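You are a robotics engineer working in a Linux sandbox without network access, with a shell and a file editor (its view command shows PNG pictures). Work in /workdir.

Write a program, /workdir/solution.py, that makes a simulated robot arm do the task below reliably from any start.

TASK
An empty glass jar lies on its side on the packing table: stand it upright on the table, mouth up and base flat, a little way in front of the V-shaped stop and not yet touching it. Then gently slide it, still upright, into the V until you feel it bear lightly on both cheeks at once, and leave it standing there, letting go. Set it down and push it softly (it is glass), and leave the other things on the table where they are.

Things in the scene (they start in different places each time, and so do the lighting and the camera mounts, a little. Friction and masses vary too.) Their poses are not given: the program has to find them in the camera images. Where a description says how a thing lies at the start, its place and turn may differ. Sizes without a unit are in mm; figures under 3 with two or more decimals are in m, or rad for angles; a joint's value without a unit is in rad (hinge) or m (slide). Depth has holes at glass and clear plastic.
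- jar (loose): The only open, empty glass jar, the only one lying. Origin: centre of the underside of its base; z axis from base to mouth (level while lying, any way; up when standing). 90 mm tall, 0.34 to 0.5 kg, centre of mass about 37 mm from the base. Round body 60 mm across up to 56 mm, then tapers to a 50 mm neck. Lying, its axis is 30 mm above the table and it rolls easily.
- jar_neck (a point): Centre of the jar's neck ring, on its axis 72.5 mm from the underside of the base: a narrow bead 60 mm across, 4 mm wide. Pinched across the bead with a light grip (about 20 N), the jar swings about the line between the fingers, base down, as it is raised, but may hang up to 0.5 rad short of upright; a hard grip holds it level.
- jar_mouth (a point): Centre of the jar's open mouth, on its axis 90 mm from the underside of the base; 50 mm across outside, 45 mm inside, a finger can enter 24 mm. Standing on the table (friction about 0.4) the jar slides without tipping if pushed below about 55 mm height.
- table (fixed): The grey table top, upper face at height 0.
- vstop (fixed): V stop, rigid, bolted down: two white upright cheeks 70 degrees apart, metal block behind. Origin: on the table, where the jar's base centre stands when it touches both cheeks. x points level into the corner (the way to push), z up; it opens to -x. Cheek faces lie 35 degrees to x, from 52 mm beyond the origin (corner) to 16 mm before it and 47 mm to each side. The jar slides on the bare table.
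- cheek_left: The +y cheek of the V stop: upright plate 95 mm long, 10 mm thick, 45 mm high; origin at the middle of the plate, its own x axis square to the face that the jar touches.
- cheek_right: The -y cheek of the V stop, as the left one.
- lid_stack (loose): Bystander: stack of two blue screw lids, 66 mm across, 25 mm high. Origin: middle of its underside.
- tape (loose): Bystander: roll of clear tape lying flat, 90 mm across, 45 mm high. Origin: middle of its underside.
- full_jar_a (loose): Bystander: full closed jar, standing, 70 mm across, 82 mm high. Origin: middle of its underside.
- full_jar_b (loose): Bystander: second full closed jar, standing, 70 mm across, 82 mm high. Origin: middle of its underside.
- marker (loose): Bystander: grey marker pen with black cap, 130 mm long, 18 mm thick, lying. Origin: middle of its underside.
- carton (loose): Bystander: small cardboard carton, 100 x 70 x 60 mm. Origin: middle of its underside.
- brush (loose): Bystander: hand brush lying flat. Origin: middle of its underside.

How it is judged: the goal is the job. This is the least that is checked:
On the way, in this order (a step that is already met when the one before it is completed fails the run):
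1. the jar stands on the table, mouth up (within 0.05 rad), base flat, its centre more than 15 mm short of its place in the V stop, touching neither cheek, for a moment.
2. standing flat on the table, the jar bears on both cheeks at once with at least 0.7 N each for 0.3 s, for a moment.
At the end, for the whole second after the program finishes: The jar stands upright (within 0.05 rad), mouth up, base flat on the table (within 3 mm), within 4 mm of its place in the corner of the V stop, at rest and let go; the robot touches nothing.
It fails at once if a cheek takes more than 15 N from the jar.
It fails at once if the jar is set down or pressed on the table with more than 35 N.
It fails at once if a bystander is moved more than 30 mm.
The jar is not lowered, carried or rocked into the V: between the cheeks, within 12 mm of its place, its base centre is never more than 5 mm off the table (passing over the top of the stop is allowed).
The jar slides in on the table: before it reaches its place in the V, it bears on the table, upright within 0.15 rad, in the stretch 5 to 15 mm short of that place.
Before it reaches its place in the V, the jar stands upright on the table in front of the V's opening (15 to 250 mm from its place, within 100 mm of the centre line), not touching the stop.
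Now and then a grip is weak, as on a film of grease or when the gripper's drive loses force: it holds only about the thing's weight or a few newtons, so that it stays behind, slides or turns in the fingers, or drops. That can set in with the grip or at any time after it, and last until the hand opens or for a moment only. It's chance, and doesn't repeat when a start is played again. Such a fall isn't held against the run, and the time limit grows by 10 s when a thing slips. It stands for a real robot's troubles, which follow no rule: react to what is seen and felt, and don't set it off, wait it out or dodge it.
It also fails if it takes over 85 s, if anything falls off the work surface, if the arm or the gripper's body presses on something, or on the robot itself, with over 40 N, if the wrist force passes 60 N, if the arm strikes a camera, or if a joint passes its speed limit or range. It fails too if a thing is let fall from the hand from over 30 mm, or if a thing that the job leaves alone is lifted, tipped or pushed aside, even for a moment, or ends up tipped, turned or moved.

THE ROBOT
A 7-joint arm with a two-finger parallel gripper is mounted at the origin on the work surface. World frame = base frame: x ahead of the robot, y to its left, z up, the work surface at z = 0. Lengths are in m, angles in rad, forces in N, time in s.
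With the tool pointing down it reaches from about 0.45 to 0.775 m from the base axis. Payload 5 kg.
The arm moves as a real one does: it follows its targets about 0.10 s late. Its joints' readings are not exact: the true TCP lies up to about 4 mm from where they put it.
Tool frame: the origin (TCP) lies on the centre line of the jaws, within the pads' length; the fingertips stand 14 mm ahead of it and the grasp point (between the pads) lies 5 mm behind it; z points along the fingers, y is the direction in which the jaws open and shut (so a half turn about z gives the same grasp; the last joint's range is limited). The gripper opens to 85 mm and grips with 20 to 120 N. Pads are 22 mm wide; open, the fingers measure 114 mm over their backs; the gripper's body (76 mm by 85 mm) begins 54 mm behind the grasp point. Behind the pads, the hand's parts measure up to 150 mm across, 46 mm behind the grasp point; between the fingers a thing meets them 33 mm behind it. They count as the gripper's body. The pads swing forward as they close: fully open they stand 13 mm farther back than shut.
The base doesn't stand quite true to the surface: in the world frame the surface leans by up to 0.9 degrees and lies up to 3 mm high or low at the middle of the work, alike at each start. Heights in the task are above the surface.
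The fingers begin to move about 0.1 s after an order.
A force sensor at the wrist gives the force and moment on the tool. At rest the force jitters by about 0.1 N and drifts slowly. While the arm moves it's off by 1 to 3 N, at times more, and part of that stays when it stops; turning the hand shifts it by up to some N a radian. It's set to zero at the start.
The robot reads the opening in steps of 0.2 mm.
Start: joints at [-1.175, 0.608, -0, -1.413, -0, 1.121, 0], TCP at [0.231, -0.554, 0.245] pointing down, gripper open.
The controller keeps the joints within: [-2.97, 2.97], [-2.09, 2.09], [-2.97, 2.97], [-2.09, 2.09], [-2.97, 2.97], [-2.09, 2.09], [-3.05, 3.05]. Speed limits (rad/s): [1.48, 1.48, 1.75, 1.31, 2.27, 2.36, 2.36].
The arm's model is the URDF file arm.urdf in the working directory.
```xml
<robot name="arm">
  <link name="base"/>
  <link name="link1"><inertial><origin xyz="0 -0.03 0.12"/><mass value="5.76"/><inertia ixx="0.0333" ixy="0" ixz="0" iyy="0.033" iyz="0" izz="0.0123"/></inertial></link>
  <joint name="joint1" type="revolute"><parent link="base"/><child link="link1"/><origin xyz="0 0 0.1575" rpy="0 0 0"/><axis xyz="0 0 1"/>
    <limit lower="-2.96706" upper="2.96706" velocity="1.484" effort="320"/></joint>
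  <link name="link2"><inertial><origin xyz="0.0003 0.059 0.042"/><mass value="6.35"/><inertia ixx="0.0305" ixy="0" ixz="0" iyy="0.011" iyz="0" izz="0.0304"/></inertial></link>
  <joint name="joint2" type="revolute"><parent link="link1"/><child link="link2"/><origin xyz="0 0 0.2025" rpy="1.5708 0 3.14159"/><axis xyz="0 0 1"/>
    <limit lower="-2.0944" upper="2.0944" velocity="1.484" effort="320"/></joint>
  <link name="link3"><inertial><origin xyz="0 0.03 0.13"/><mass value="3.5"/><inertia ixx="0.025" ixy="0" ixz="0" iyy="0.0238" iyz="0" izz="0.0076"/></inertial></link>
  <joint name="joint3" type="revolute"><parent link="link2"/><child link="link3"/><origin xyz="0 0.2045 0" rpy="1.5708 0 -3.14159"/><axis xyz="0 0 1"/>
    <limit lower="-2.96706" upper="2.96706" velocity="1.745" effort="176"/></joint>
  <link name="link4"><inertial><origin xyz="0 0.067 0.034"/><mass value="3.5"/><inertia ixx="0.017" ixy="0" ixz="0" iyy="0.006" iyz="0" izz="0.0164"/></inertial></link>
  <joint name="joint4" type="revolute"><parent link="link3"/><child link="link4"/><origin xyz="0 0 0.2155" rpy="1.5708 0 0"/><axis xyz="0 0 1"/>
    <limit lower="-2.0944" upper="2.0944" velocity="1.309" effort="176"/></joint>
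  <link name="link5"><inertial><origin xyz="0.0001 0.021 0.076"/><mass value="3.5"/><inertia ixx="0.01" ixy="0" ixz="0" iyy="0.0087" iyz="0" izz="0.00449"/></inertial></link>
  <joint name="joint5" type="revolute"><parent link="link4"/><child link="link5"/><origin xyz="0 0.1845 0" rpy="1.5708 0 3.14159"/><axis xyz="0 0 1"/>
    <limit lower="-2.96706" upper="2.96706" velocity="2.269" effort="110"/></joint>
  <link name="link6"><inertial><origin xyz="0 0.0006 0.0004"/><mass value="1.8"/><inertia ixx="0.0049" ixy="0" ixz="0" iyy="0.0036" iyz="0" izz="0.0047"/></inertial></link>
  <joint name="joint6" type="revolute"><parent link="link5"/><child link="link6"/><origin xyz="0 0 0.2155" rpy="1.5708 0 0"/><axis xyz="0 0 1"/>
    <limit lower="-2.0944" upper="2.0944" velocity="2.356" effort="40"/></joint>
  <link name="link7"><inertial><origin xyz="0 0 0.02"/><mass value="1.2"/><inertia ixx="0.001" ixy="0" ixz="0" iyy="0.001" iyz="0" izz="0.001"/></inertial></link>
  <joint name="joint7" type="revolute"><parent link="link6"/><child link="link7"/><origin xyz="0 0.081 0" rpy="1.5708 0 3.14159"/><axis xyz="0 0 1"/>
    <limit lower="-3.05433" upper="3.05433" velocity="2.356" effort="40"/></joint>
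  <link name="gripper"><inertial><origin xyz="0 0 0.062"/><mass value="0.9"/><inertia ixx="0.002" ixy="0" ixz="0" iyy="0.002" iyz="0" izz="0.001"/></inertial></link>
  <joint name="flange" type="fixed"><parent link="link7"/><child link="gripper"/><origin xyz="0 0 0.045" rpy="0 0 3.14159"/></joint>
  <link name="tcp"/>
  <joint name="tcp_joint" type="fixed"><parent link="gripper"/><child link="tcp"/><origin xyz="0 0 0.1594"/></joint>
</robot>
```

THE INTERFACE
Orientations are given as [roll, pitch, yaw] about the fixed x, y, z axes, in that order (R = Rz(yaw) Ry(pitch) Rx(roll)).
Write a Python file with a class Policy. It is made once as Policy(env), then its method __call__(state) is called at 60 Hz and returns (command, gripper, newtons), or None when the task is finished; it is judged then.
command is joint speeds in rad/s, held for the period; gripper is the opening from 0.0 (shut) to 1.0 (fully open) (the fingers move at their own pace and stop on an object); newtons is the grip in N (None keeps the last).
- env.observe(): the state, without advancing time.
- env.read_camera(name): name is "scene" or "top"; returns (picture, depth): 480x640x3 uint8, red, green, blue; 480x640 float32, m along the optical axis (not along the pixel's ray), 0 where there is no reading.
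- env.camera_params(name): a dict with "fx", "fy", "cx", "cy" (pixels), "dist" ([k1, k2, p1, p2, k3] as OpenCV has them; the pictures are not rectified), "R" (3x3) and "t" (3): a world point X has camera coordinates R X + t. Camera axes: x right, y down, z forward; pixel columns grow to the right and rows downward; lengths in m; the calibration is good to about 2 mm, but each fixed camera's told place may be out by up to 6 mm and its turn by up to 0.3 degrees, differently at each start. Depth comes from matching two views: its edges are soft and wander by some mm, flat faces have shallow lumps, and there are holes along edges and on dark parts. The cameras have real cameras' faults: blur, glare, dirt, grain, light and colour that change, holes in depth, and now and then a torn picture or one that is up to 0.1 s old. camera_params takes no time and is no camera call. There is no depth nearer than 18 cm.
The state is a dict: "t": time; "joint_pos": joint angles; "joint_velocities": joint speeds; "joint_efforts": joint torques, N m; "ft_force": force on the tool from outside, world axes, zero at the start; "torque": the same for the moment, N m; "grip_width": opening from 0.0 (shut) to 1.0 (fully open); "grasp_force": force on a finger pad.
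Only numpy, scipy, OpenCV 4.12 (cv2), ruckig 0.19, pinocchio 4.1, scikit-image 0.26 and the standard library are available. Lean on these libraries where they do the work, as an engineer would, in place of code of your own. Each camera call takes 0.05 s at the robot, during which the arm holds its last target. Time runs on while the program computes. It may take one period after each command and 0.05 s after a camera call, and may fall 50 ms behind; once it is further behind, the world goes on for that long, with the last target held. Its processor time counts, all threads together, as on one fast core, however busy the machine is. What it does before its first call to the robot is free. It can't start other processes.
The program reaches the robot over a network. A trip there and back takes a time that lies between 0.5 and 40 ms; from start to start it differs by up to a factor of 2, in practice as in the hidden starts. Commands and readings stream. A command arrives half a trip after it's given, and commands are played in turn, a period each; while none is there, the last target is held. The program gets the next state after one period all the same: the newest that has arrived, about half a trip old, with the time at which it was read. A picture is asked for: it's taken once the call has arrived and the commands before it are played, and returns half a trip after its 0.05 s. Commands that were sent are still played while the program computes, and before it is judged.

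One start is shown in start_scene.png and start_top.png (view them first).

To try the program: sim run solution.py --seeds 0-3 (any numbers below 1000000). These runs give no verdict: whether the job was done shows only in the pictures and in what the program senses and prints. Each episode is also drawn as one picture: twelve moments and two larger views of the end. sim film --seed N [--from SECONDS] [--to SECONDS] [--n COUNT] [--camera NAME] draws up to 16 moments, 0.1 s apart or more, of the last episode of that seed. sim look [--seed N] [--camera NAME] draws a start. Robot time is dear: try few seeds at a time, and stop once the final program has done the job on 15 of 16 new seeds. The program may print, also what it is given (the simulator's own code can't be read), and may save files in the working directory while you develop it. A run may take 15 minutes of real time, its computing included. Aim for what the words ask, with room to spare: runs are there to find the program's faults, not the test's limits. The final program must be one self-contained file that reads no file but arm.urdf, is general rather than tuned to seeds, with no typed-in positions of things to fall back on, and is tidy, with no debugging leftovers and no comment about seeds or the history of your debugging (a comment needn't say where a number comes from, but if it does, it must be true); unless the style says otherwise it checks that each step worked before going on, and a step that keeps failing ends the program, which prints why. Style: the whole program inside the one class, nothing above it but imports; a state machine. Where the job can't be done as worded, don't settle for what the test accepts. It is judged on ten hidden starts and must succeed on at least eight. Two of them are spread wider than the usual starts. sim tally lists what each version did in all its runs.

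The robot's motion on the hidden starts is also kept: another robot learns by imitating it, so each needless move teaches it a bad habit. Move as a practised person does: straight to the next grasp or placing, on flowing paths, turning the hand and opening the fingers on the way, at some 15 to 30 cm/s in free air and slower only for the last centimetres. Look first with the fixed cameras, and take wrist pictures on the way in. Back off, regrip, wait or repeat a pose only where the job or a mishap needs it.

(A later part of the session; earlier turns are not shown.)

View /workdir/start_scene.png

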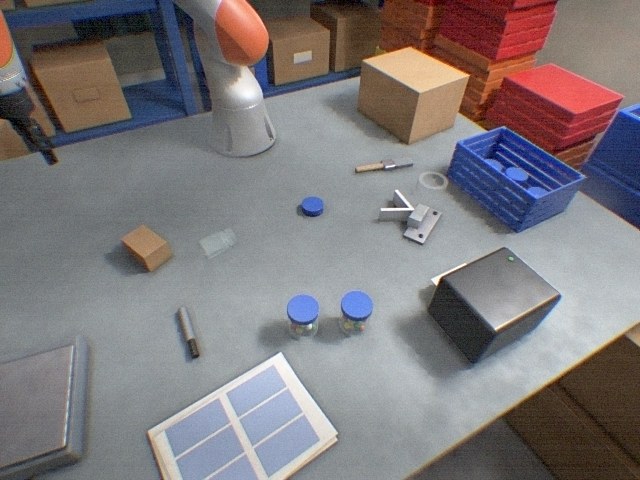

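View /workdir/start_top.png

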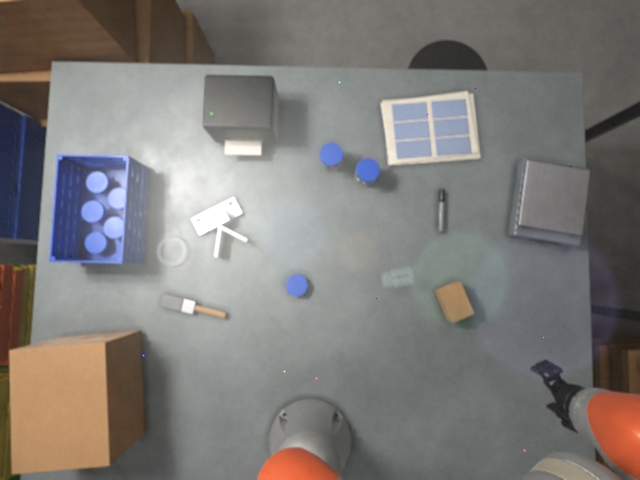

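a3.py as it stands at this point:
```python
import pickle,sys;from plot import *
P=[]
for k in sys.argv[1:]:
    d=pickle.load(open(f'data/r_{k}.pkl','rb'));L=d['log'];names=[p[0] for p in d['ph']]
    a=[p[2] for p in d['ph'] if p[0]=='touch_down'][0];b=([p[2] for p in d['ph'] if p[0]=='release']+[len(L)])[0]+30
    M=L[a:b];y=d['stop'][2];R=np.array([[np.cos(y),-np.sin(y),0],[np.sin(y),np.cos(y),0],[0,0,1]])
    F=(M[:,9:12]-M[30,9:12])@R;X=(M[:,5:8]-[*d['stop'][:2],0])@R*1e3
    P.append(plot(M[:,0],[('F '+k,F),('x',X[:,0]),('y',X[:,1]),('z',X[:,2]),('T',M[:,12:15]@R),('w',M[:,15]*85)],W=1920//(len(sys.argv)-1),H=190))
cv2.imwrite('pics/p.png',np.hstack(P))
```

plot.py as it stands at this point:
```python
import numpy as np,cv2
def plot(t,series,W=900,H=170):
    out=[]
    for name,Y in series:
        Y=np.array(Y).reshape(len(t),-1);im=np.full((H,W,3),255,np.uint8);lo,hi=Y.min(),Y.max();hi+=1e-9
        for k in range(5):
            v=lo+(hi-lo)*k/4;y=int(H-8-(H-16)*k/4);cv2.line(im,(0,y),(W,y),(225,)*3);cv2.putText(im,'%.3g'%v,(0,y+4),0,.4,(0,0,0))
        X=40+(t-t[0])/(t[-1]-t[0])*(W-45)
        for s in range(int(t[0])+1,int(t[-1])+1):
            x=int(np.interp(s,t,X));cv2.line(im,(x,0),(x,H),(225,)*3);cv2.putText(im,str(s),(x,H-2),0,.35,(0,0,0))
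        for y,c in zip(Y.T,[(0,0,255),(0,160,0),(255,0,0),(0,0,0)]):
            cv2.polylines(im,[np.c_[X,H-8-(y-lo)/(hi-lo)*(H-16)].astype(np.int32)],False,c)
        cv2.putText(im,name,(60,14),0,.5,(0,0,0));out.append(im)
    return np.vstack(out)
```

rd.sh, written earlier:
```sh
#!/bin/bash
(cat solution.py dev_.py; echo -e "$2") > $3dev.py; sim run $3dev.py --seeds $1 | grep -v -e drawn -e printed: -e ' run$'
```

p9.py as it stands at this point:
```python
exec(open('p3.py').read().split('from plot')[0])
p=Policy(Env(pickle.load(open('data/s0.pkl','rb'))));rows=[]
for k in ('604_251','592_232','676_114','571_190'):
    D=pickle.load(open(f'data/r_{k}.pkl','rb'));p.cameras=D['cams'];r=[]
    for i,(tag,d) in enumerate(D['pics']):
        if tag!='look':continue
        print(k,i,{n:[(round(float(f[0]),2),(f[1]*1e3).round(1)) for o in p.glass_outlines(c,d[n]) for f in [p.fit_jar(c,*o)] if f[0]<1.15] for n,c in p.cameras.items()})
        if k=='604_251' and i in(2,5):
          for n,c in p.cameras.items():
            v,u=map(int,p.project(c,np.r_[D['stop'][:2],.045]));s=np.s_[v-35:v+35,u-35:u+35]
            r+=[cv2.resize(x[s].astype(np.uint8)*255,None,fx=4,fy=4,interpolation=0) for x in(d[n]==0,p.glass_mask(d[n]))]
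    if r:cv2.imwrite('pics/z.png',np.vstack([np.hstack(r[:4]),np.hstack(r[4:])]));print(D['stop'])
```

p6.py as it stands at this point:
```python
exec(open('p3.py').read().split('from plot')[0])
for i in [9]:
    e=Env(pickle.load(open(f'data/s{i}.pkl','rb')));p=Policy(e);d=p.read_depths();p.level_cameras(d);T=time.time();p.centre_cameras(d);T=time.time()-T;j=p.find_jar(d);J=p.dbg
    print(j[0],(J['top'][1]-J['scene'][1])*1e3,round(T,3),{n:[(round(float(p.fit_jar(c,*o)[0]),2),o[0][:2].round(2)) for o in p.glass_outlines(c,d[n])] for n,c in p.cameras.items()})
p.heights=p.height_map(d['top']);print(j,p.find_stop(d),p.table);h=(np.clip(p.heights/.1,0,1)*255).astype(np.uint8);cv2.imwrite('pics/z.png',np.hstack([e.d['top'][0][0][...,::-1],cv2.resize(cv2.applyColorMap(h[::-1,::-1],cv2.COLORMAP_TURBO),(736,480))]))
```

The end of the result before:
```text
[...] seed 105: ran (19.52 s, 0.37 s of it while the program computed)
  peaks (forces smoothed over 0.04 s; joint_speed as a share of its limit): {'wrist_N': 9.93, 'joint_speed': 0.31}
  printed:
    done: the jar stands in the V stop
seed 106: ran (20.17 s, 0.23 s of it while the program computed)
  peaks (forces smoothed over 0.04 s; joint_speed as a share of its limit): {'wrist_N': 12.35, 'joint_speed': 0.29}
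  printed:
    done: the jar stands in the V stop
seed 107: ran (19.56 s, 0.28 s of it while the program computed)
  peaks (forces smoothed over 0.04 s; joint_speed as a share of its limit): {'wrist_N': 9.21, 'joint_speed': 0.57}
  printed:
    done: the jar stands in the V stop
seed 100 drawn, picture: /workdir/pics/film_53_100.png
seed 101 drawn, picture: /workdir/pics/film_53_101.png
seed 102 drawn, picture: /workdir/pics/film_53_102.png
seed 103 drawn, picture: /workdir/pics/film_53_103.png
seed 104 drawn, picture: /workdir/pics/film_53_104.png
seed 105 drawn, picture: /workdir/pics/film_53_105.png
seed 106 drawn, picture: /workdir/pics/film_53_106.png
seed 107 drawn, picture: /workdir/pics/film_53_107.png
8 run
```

```bash
cd /workdir; sim film --seed 103 --from 8 --to 19.6 --n 16;  sim film --seed 104 --from 8 --to 17.5 --n 16; ./rd.sh 103-104 "Policy.MAX_MISHAPS=0" | tee out.txt; python3 a3.py $(grep -oP '^\s+\K\d+_-?\d+' out.txt)
```

View /workdir/pics/p.png

```text
picture: /workdir/pics/part_2_103.png
picture: /workdir/pics/part_3_104.png
seed 103: ran (14.21 s, 0.31 s of it while the program computed)
  peaks (forces smoothed over 0.04 s; joint_speed as a share of its limit): {'wrist_N': 11.46, 'joint_speed': 0.52}
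    giving up: the fingers missed the standing jar, and too many tries have failed
    650_114 reach 0.0 pinch 3.2 carry 4.2 touch_down 7.0 stand 10.2 settle 11.3 take_hold 11.7 end 12.9
    [-0.75  0.66]  pinch: off 1.7 w 58.5 Fz 8.0; stand: w 58.3 z 65.0>60.6 travel 7.4 Nmax 7.2; bump 0.01;[-0.98 -0.19]  take_hold: off -4.3 w 48.1 Fz 16.2;
seed 104: ran (14.47 s, 0.38 s of it while the program computed)
  peaks (forces smoothed over 0.04 s; joint_speed as a share of its limit): {'wrist_N': 7.11, 'joint_speed': 0.32}
    giving up: the fingers missed the standing jar, and too many tries have failed
    631_224 reach 0.0 pinch 3.3 carry 4.3 touch_down 7.7 stand 10.7 settle 11.6 take_hold 12.0 end 13.2
    [-0.06 -1.  ]  pinch: off 2.2 w 58.5 Fz 8.6; stand: w 58.3 z 66.0>62.6 travel 5.4 Nmax 7.2; bump 0.01;[-0.92  0.39]  take_hold: off -5.5 w 46.7 Fz 10.0;
```

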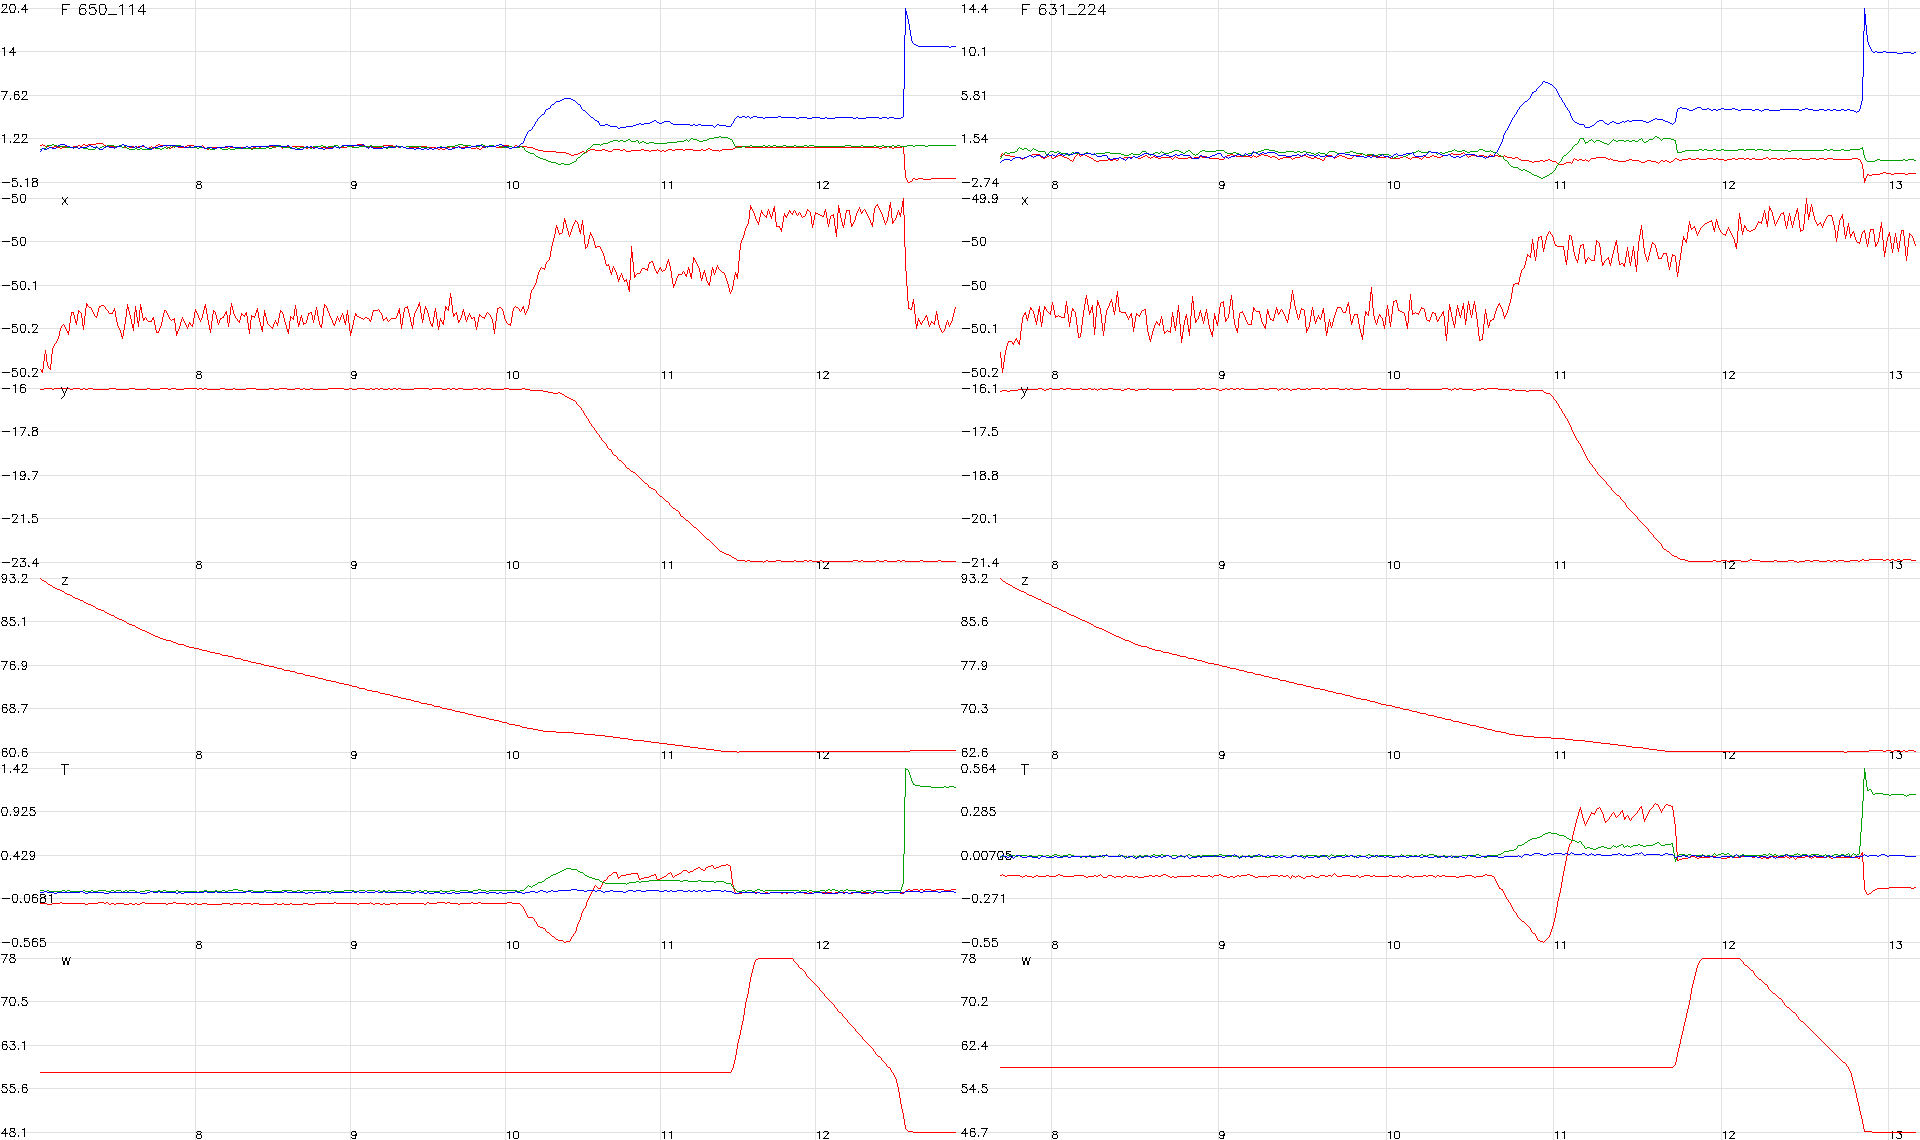

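View /workdir/pics/part_2_103.png

View /workdir/pics/part_3_104.png

```bash
cd /workdir; cat > a6.py <<'E'
import pickle,sys;from plot import *
P=[]
for k in sys.argv[1:]:
    d=pickle.load(open(f'data/r_{k}.pkl','rb'));L=d['log']
    b=[p[2] for p in d['ph'] if p[0]=='carry'][0];c=[p[2] for p in d['ph'] if p[0]=='touch_down'][0]
    M=L[b-40:c+40];sg=np.sign(np.cos(L[b,4])*d['jar'][1][0]+np.sin(L[b,4])*d['jar'][1][1]);D=sg*np.c_[np.cos(M[:,8]),np.sin(M[:,8]),0*M[:,8]];N=np.cross([0,0,1],D)
    P.append(plot(M[:,0],[('Fz '+k,M[:,11]),('Tn',(M[:,12:15]*N).sum(1).clip(-.3,.3)),('z',M[:,[3,7]]),('g',M[:,16].clip(18,30))],W=1920//(len(sys.argv)-1),H=200));print(k,d['jar'])
cv2.imwrite('pics/p.png',np.hstack(P))
E
python3 a6.py 650_114 631_224 519_223 526_225 630_177
```

View /workdir/pics/p.png

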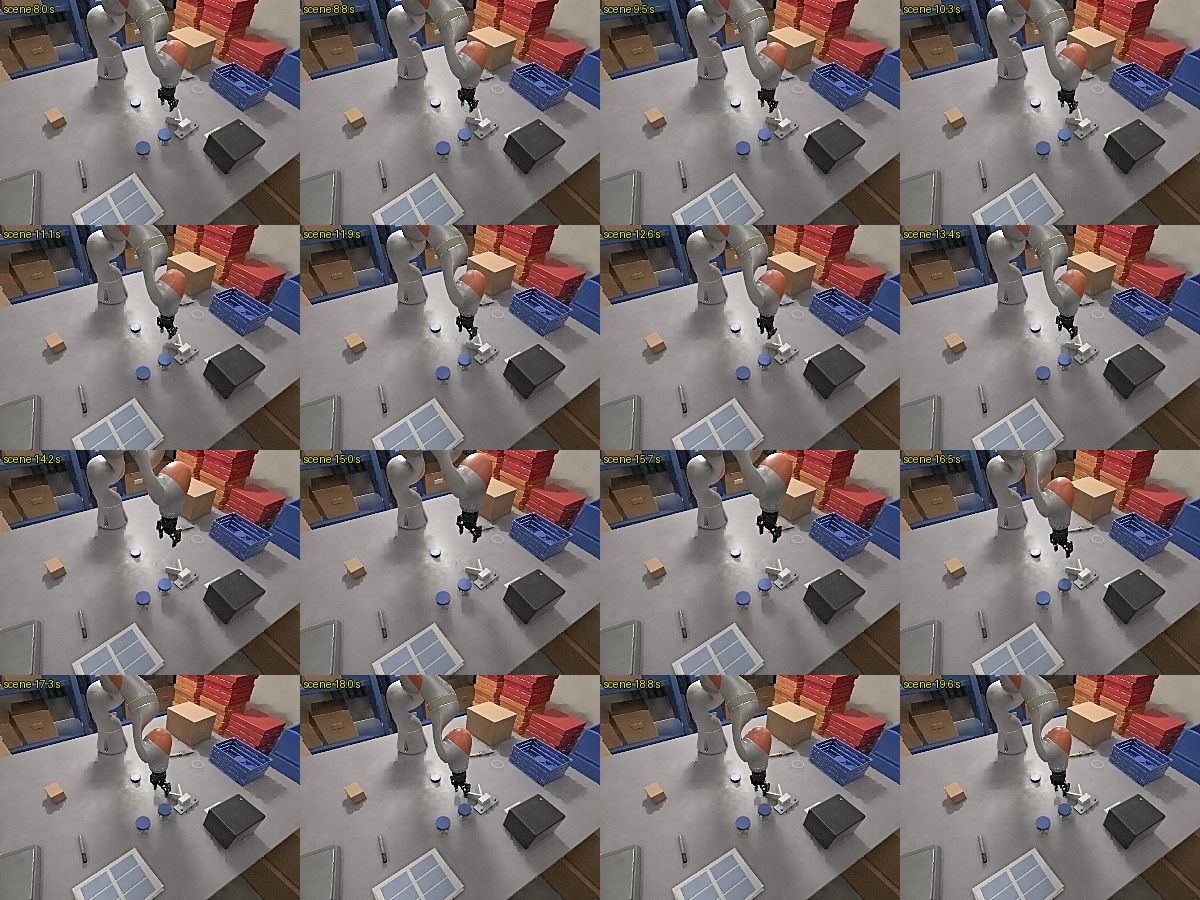

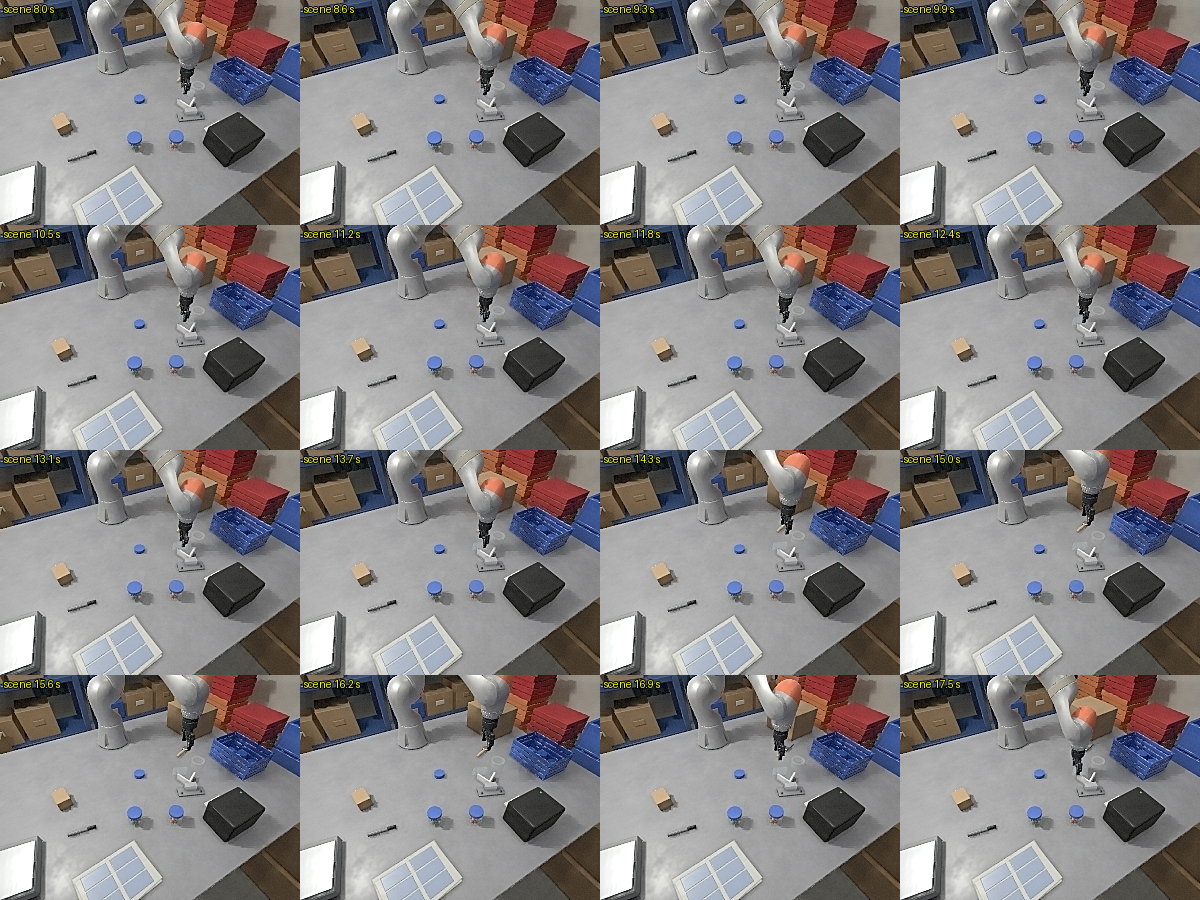

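```text
650_114 (array([ 0.44435891, -0.18771558,  0.03      ]), array([-0.66258529, -0.74898647,  0.        ]))
631_224 (array([ 0.51808518, -0.24607756,  0.03      ]), array([-0.99813575,  0.061033  ,  0.        ]))
519_223 (array([ 0.50755593, -0.18970034,  0.03      ]), array([ 0.44441949, -0.8958188 ,  0.        ]))
526_225 (array([ 0.4455955 , -0.14567645,  0.03      ]), array([ 0.01327633, -0.99991187,  0.        ]))
630_177 (array([ 0.60898527, -0.14658001,  0.03      ]), array([0.54741532, 0.83686108, 0.        ]))
```

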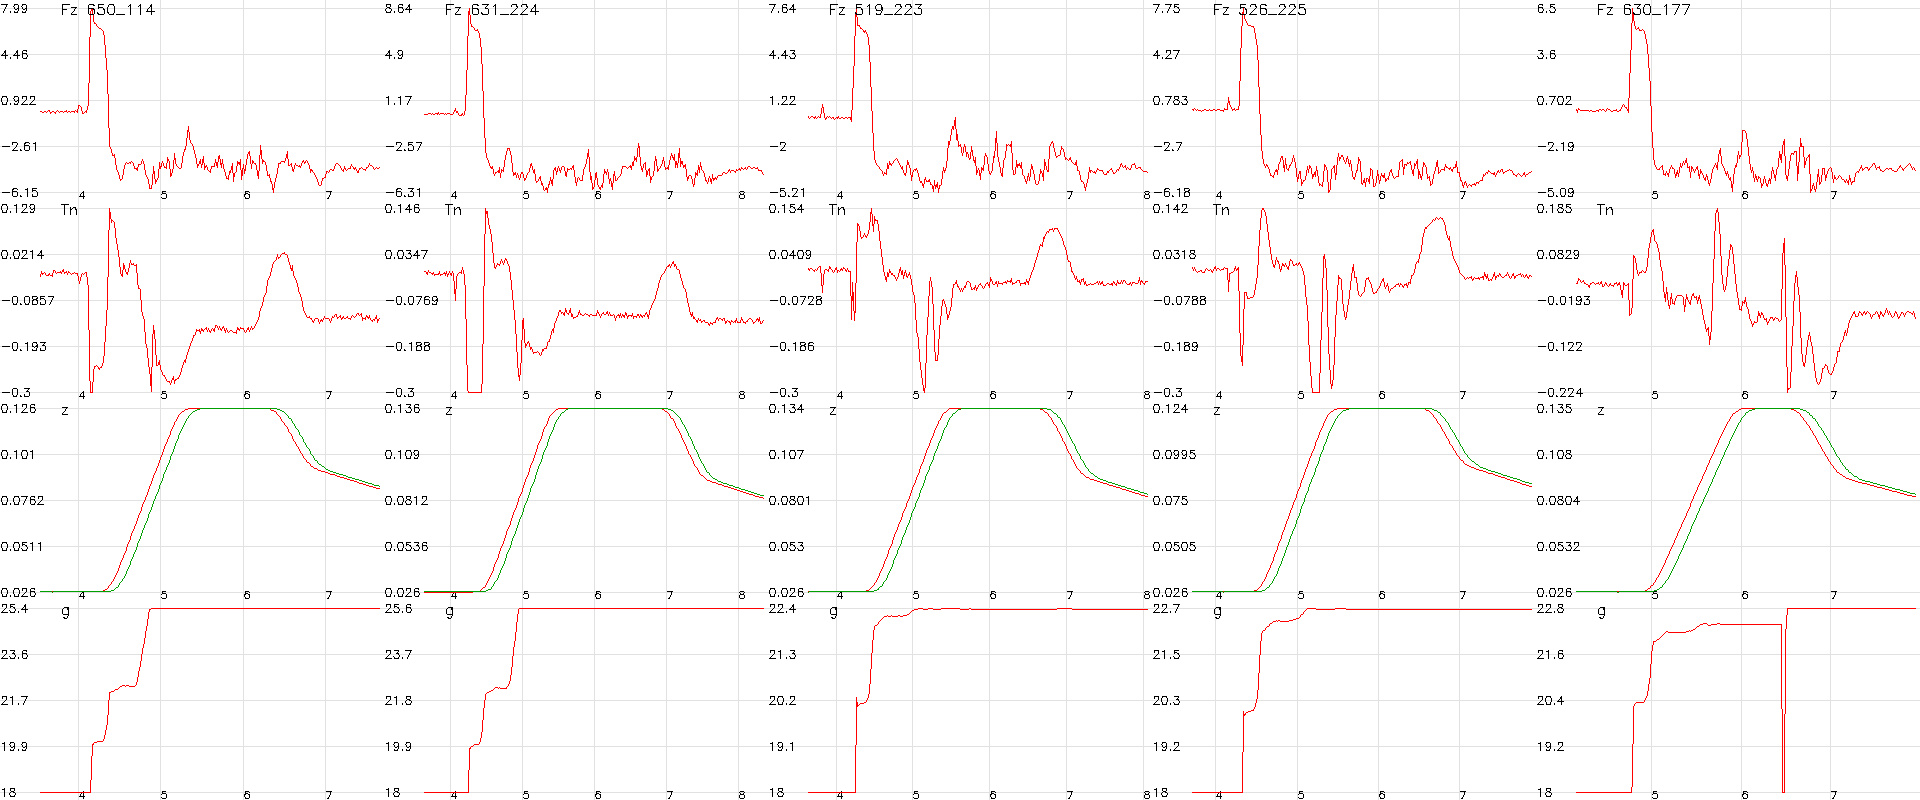

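```bash
cd /workdir; cat > a7.py <<'E'
import pickle,glob,numpy as np
for f in sorted(glob.glob('data/r_*.pkl')):
    d=pickle.load(open(f,'rb'));L=d['log'];ph=d['ph']
    for (n,t,a),(n2,_,b) in zip(ph,ph[1:]):
        if n=='carry' and n2=='touch_down': print(f[7:-4],d['jar'][1][:2].round(2),'g0 %.1f rise max %.1f end %.1f'%(L[a,16],L[a:b,16].max()-L[a,16],L[b,16]-L[a,16]))
E
python3 a7.py
cat >> dev_.py <<'E'
    def quit(self):
        L=np.array(self.log);a=[p[2] for p in self.ph if p[0]=='carry'][0]
        print('g rise %.1f'%(L[a:,16].max()-L[a,16]),'axis',self.jar[1].round(2))
        return None
        yield
E
Q="Policy.settle=Policy.quit\nPolicy.MAX_MISHAPS=0\n"
./rd.sh 103-104 "${Q}Policy.PINCH_SHIFT=.004\nPolicy.PINCH_DEPTH=.003" a > o1 & ./rd.sh 14 "${Q}Policy.PINCH_SHIFT=.007\nPolicy.PINCH_DEPTH=.002" b > o2 & ./rd.sh 0 "${Q}Policy.PINCH_SHIFT=.007\nPolicy.PINCH_DEPTH=.002" c > o3; wait; cat o1 o2 o3
```

```text
519_223 [ 0.44 -0.9 ] g0 20.1 rise max 2.3 end 2.3
526_225 [ 0.01 -1.  ] g0 20.0 rise max 2.7 end 2.6
561_273 [ 0.79 -0.62] g0 20.2 rise max 2.5 end 2.4
571_190 [-0.2  -0.98] g0 20.1 rise max 2.4 end 2.3
590_169 [-0.98 -0.21] g0 19.7 rise max 2.9 end 2.9
592_232 [ 0.23 -0.97] g0 20.3 rise max 2.2 end 2.1
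596_132 [ 0.36 -0.93] g0 20.1 rise max 2.4 end 2.3
604_251 [-0.01 -1.  ] g0 20.3 rise max 2.2 end 2.1
607_208 [-0.52  0.86] g0 20.0 rise max 2.3 end 2.3
616_196 [ 0.93 -0.37] g0 20.4 rise max 2.3 end 2.3
620_112 [-0.16 -0.99] g0 20.2 rise max 2.5 end 2.4
630_177 [0.55 0.84] g0 20.3 rise max 2.5 end 2.5
631_224 [-1.    0.06] g0 19.9 rise max 5.7 end 5.7
650_114 [-0.66 -0.75] g0 20.0 rise max 5.4 end 5.4
656_182 [-0.76 -0.65] g0 20.0 rise max 2.6 end 2.4
664_168 [0.74 0.68] g0 20.3 rise max 2.4 end 2.3
669_49 [-0.18  0.98] g0 19.9 rise max 2.8 end 2.7
676_114 [-0.77  0.64] g0 19.9 rise max 2.5 end 2.5
seed 103: stopped at 9.80 s: the program stopped with an error, or used up its computing time (9.8 s, 0.21 s of it while the program computed)
  peaks (forces smoothed over 0.04 s; joint_speed as a share of its limit): {'wrist_N': 9.14, 'joint_speed': 0.52}
    Traceback (most recent call last):
      File "/workdir/adev.py", line 772, in __call__
        self.summary()
        ~~~~~~~~~~~~^^
      File "/workdir/adev.py", line 798, in summary
        print(' stand: w %.1f z %.1f>%.1f travel %.1f Nmax %.1f'%(M[0,15]*85,M[0,7]*1e3,L[b+8,7]*1e3,np.linalg.norm(M[-1,1:3]-M[0,1:3])*1e3,L[a:b+10,11].max()-M[0,19]),end=';')
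                                                                                        ~^^^^^^^
    IndexError: index 562 is out of bounds for axis 0 with size 555
    g rise 3.7 axis [-0.66 -0.75  0.  ]
    650_114 reach 0.0 pinch 3.1 carry 4.1 touch_down 6.9 stand 8.5 end 9.8
    [-0.75  0.66]  pinch: off 1.7 w 58.5 Fz 7.7;
seed 104: stopped at 9.92 s: the program stopped with an error, or used up its computing time (9.92 s, 0.33 s of it while the program computed)
  peaks (forces smoothed over 0.04 s; joint_speed as a share of its limit): {'wrist_N': 7.36, 'joint_speed': 0.32}
    Traceback (most recent call last):
      File "/workdir/adev.py", line 772, in __call__
        self.summary()
        ~~~~~~~~~~~~^^
      File "/workdir/adev.py", line 798, in summary
        print(' stand: w %.1f z %.1f>%.1f travel %.1f Nmax %.1f'%(M[0,15]*85,M[0,7]*1e3,L[b+8,7]*1e3,np.linalg.norm(M[-1,1:3]-M[0,1:3])*1e3,L[a:b+10,11].max()-M[0,19]),end=';')
                                                                                        ~^^^^^^^
    IndexError: index 563 is out of bounds for axis 0 with size 556
    g rise 3.4 axis [-1.    0.06  0.  ]
    631_224 reach 0.0 pinch 3.2 carry 4.2 touch_down 7.6 stand 9.1 end 9.9
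    [-0.06 -1.  ]  pinch: off 2.2 w 58.5 Fz 8.8;
seed 14: ran (16.57 s, 0.27 s of it while the program computed)
  peaks (forces smoothed over 0.04 s; joint_speed as a share of its limit): {'wrist_N': 5.68, 'joint_speed': 0.37}
    giving up: the jar did not swing base down, and too many tries have failed
    630_177 reach 0.0 pinch 3.9 carry 5.0 touch_down 7.5 end 15.3
    [ 0.84 -0.55]  pinch: off 1.2 w 53.9 Fz 8.9;
seed 0: stopped at 9.47 s: the program stopped with an error, or used up its computing time (9.47 s, 0.23 s of it while the program computed)
  peaks (forces smoothed over 0.04 s; joint_speed as a share of its limit): {'wrist_N': 17.75, 'joint_speed': 0.4}
    Traceback (most recent call last):
      File "/workdir/cdev.py", line 772, in __call__
        self.summary()
        ~~~~~~~~~~~~^^
      File "/workdir/cdev.py", line 798, in summary
        print(' stand: w %.1f z %.1f>%.1f travel %.1f Nmax %.1f'%(M[0,15]*85,M[0,7]*1e3,L[b+8,7]*1e3,np.linalg.norm(M[-1,1:3]-M[0,1:3])*1e3,L[a:b+10,11].max()-M[0,19]),end=';')
                                                                                        ~^^^^^^^
    IndexError: index 541 is out of bounds for axis 0 with size 534
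    g rise 6.7 axis [ 0.79 -0.62  0.  ]
    557_271 reach 0.0 pinch 3.0 carry 4.0 touch_down 7.7 stand 8.3 end 9.5
    [-0.62 -0.79]  pinch: off 1.5 w 58.3 Fz 6.7;
```

```bash
cd /workdir; sed -i 's/L\[b+8,7\]/L[min(b+8,len(L)-1),7]/' dev_.py; cat >> dev_.py <<'E'
    def snapwrist(self):
        yield from self.wait(.15)
        fr=[self.env.read_camera('scene') for _ in range(2)]
        pickle.dump(dict(fr=fr,target=self.target,cams=self.cameras,jar=self.jar,first=self.pics[0][1] if self.pics else None),open('/workdir/data/w_%d_%d.pkl'%(self.stop[0]*1e3,self.stop[1]*1e3),'wb'))
        self.stop=self.stop+[2,0,0]
E
for s in 0-2 6 11 14 103-104; do ./rd.sh $s "Policy.pinch=Policy.snapwrist" | grep -e reach -e Error; done
cat > w1.py <<'E'
exec(open('p3.py').read().split('from plot')[0])
import glob
p=Policy(Env(pickle.load(open('data/s0.pkl','rb'))));F=sorted(glob.glob('data/w_*.pkl'));im=np.full((1100,1920,3),255,np.uint8)
for i,f in enumerate(F):
    D=pickle.load(open(f,'rb'));c=D['cams']['scene'];t=D['target'];P=(p.cloud(c,D['fr'][0][1])-t[:3])@p.hand_rotation(*t[3:])
    k=(np.hypot(P[:,0],P[:,1])<.085)&(P[:,2]<0)&(P[:,2]>-.26)
    for x,y,z in P[k]: cv2.circle(im,(int(i*240+np.hypot(x,y)*2700),int(760+z*2900)),0,(0,0,0))
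    v,u=map(int,p.project(c,t[:3]+[0,0,.11]));im[780:1100,i*240:i*240+240]=cv2.resize(D['fr'][0][0][v-80:v+80,u-60:u+60,::-1],None,fx=2,fy=2)
    cv2.putText(im,f[7:-4],(i*240,15),0,.5,(0,0,255))
for z in range(0,260,20):cv2.putText(im,str(z),(0,int(760-z*2.9)),0,.4,(255,0,0))
cv2.imwrite('pics/z.png',im)
E
python3 w1.py
```

View /workdir/pics/z.png

```text
    2557_271 reach 0.0 snapwrist 3.0 end 3.2
    2494_217 reach 0.0 snapwrist 3.4 end 3.6
    2653_178 reach 0.0 snapwrist 3.0 end 3.2
    2519_223 reach 0.0 snapwrist 3.3 end 3.5
    2676_114 reach 0.0 snapwrist 3.6 end 3.8
    2630_177 reach 0.0 snapwrist 3.9 end 4.0
    2650_114 reach 0.0 snapwrist 3.1 end 3.3
    2631_224 reach 0.0 snapwrist 3.1 end 3.3
```

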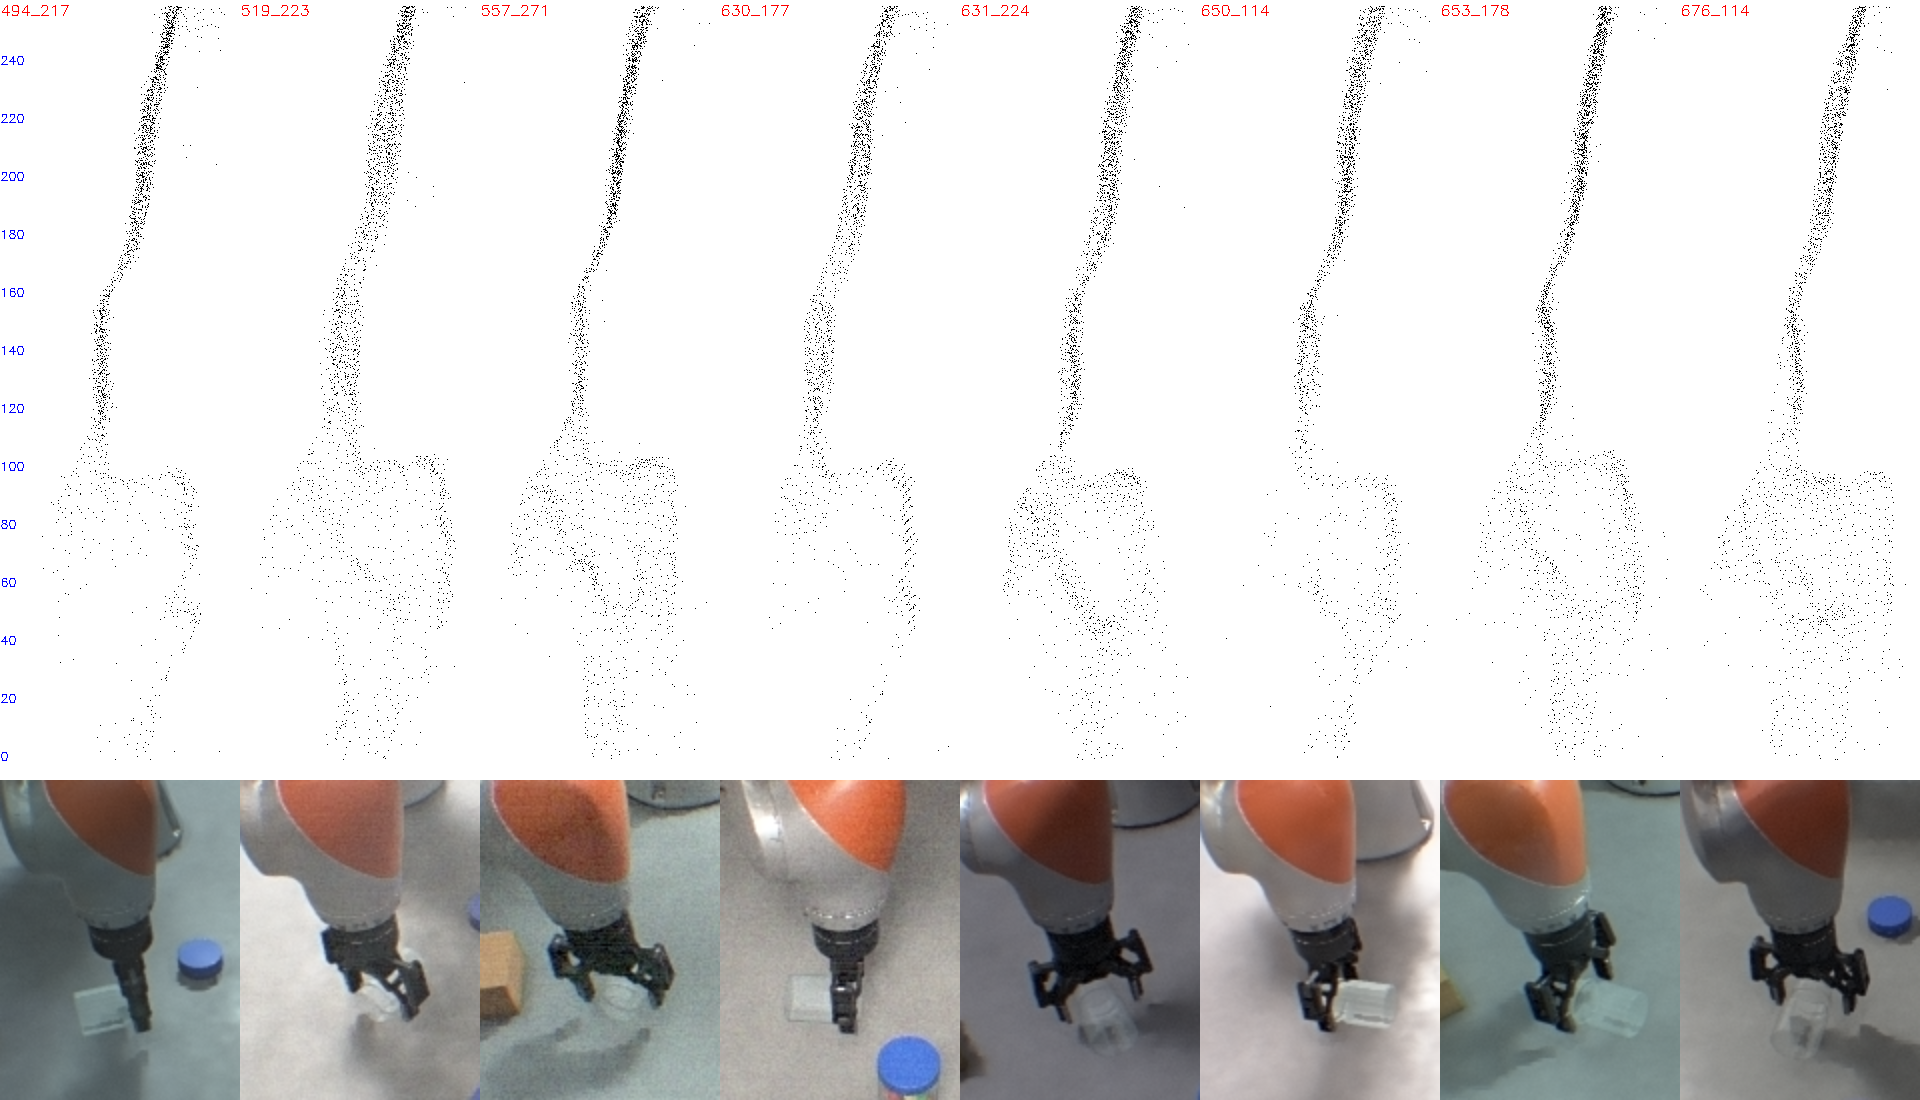

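```bash
cd /workdir; cat > w2.py <<'E'
exec(open('p3.py').read().split('from plot')[0])
import glob
np.set_printoptions(precision=1)
p=Policy(Env(pickle.load(open('data/s0.pkl','rb'))));F=sorted(glob.glob('data/w_*.pkl'));S=[]
for f in F:
    D=pickle.load(open(f,'rb'));c=D['cams']['scene'];t=D['target'];Ps=[];Ks=[]
    for fr in D['fr']:
        P=(p.cloud(c,fr[1])-t[:3])*1e3;r=np.hypot(P[:,0],P[:,1]);Ps.append(P[(r<75)&(P[:,2]>118)&(P[:,2]<235)])
        Ks.append(np.percentile(P[(r>48)&(r<75)&(P[:,2]>80)&(P[:,2]<115),2],85))
    J={n:min((p.fit_jar(cc,*o) for o in p.glass_outlines(cc,D['first'][n])),key=lambda f:f[0]) for n,cc in D['cams'].items()}
    S.append((Ps,(J['scene'][1]-D['jar'][0])*1e3,D['jar'][1],Ks,c))
kn=np.array([110,155,165,180,200,240.])
def res1(o,pr,P):
    Q=P-o;return np.hypot(Q[:,0],Q[:,1])-np.interp(Q[:,2],kn,pr)
def res(x):
    O=x[6:].reshape(-1,3);return np.r_[np.concatenate([res1(o,x[:6],s[0][0][::2]) for o,s in zip(O,S)]),30*O[:,2].sum()]
x=least_squares(res,np.r_[38,38,42,49,53,58,np.zeros(24)],loss='cauchy',f_scale=1.5).x;print(x[:6])
for f,s in zip(F,S):
    T=time.time();o=[least_squares(lambda o:res1(o,x[:6],P),[0,0,0],loss='cauchy',f_scale=1.5) for P in s[0]];T=time.time()-T
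    d=s[2];n=np.cross([0,0,1],d);e=s[1]-o[0].x
    print(f[8:-4],'wrist',o[0].x,o[1].x,'cost %.2f n %d'%(o[0].cost/len(s[0][0]),len(s[0][0])),'knuckle',np.array(s[3]),'jar(scene)-avg',s[1][:2],'jar-hand: d %.1f'%(e@d),'lat',((e@n)*n)[:2],'%.3f'%T)
E
python3 w2.py
```

```text
[37.4 37.1 39.7 47.5 50.8 55.6]
94_217 wrist [ 2.   1.2 -3.8] [ 1.4  1.6 -5.5] cost 0.67 n 1242 knuckle [97.9 96.6] jar(scene)-avg [-0.1  0.5] jar-hand: d -1.2 lat [-1.7  0.4] 0.017
19_223 wrist [2.8 5.5 2.3] [2.9 4.7 1.4] cost 0.52 n 1277 knuckle [102.9 103.1] jar(scene)-avg [-0.4  0.3] jar-hand: d 3.2 lat [-4.7 -2.3] 0.024
57_271 wrist [-0.2  0.6  1.4] [0.2 1.1 1.4] cost 0.54 n 1158 knuckle [102.4 102.8] jar(scene)-avg [ 1.3 -0.4] jar-hand: d 1.8 lat [0.1 0.1] 0.013
30_177 wrist [ 1.7  4.2 -1.7] [ 2.   4.9 -1.6] cost 0.59 n 1175 knuckle [100.7 101.5] jar(scene)-avg [-0.5  0.4] jar-hand: d -4.4 lat [ 0.2 -0.1] 0.022
31_224 wrist [ 5.4  1.5 -2.1] [ 4.6  0.3 -3.9] cost 0.63 n 1325 knuckle [98.1 98.5] jar(scene)-avg [-1.2 -0.3] jar-hand: d 6.5 lat [-0.1 -2.2] 0.018
50_114 wrist [ 3.6  1.2 -2.7] [ 2.9  1.4 -2.8] cost 0.74 n 1174 knuckle [96.8 96.8] jar(scene)-avg [0.  0.6] jar-hand: d 2.8 lat [-1.7  1.5] 0.023
53_178 wrist [ 2.1 -1.   4.7] [ 2.  -1.2  4.3] cost 0.61 n 1289 knuckle [103.2 101.9] jar(scene)-avg [ 0.5 -0.4] jar-hand: d 0.9 lat [-0.9  1.1] 0.021
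76_114 wrist [5.9 1.9 1.6] [ 5.7  1.9 -0.8] cost 0.48 n 1117 knuckle [97.2 99.2] jar(scene)-avg [ 1.4 -0.6] jar-hand: d 1.9 lat [-3.1 -3.7] 0.015
```

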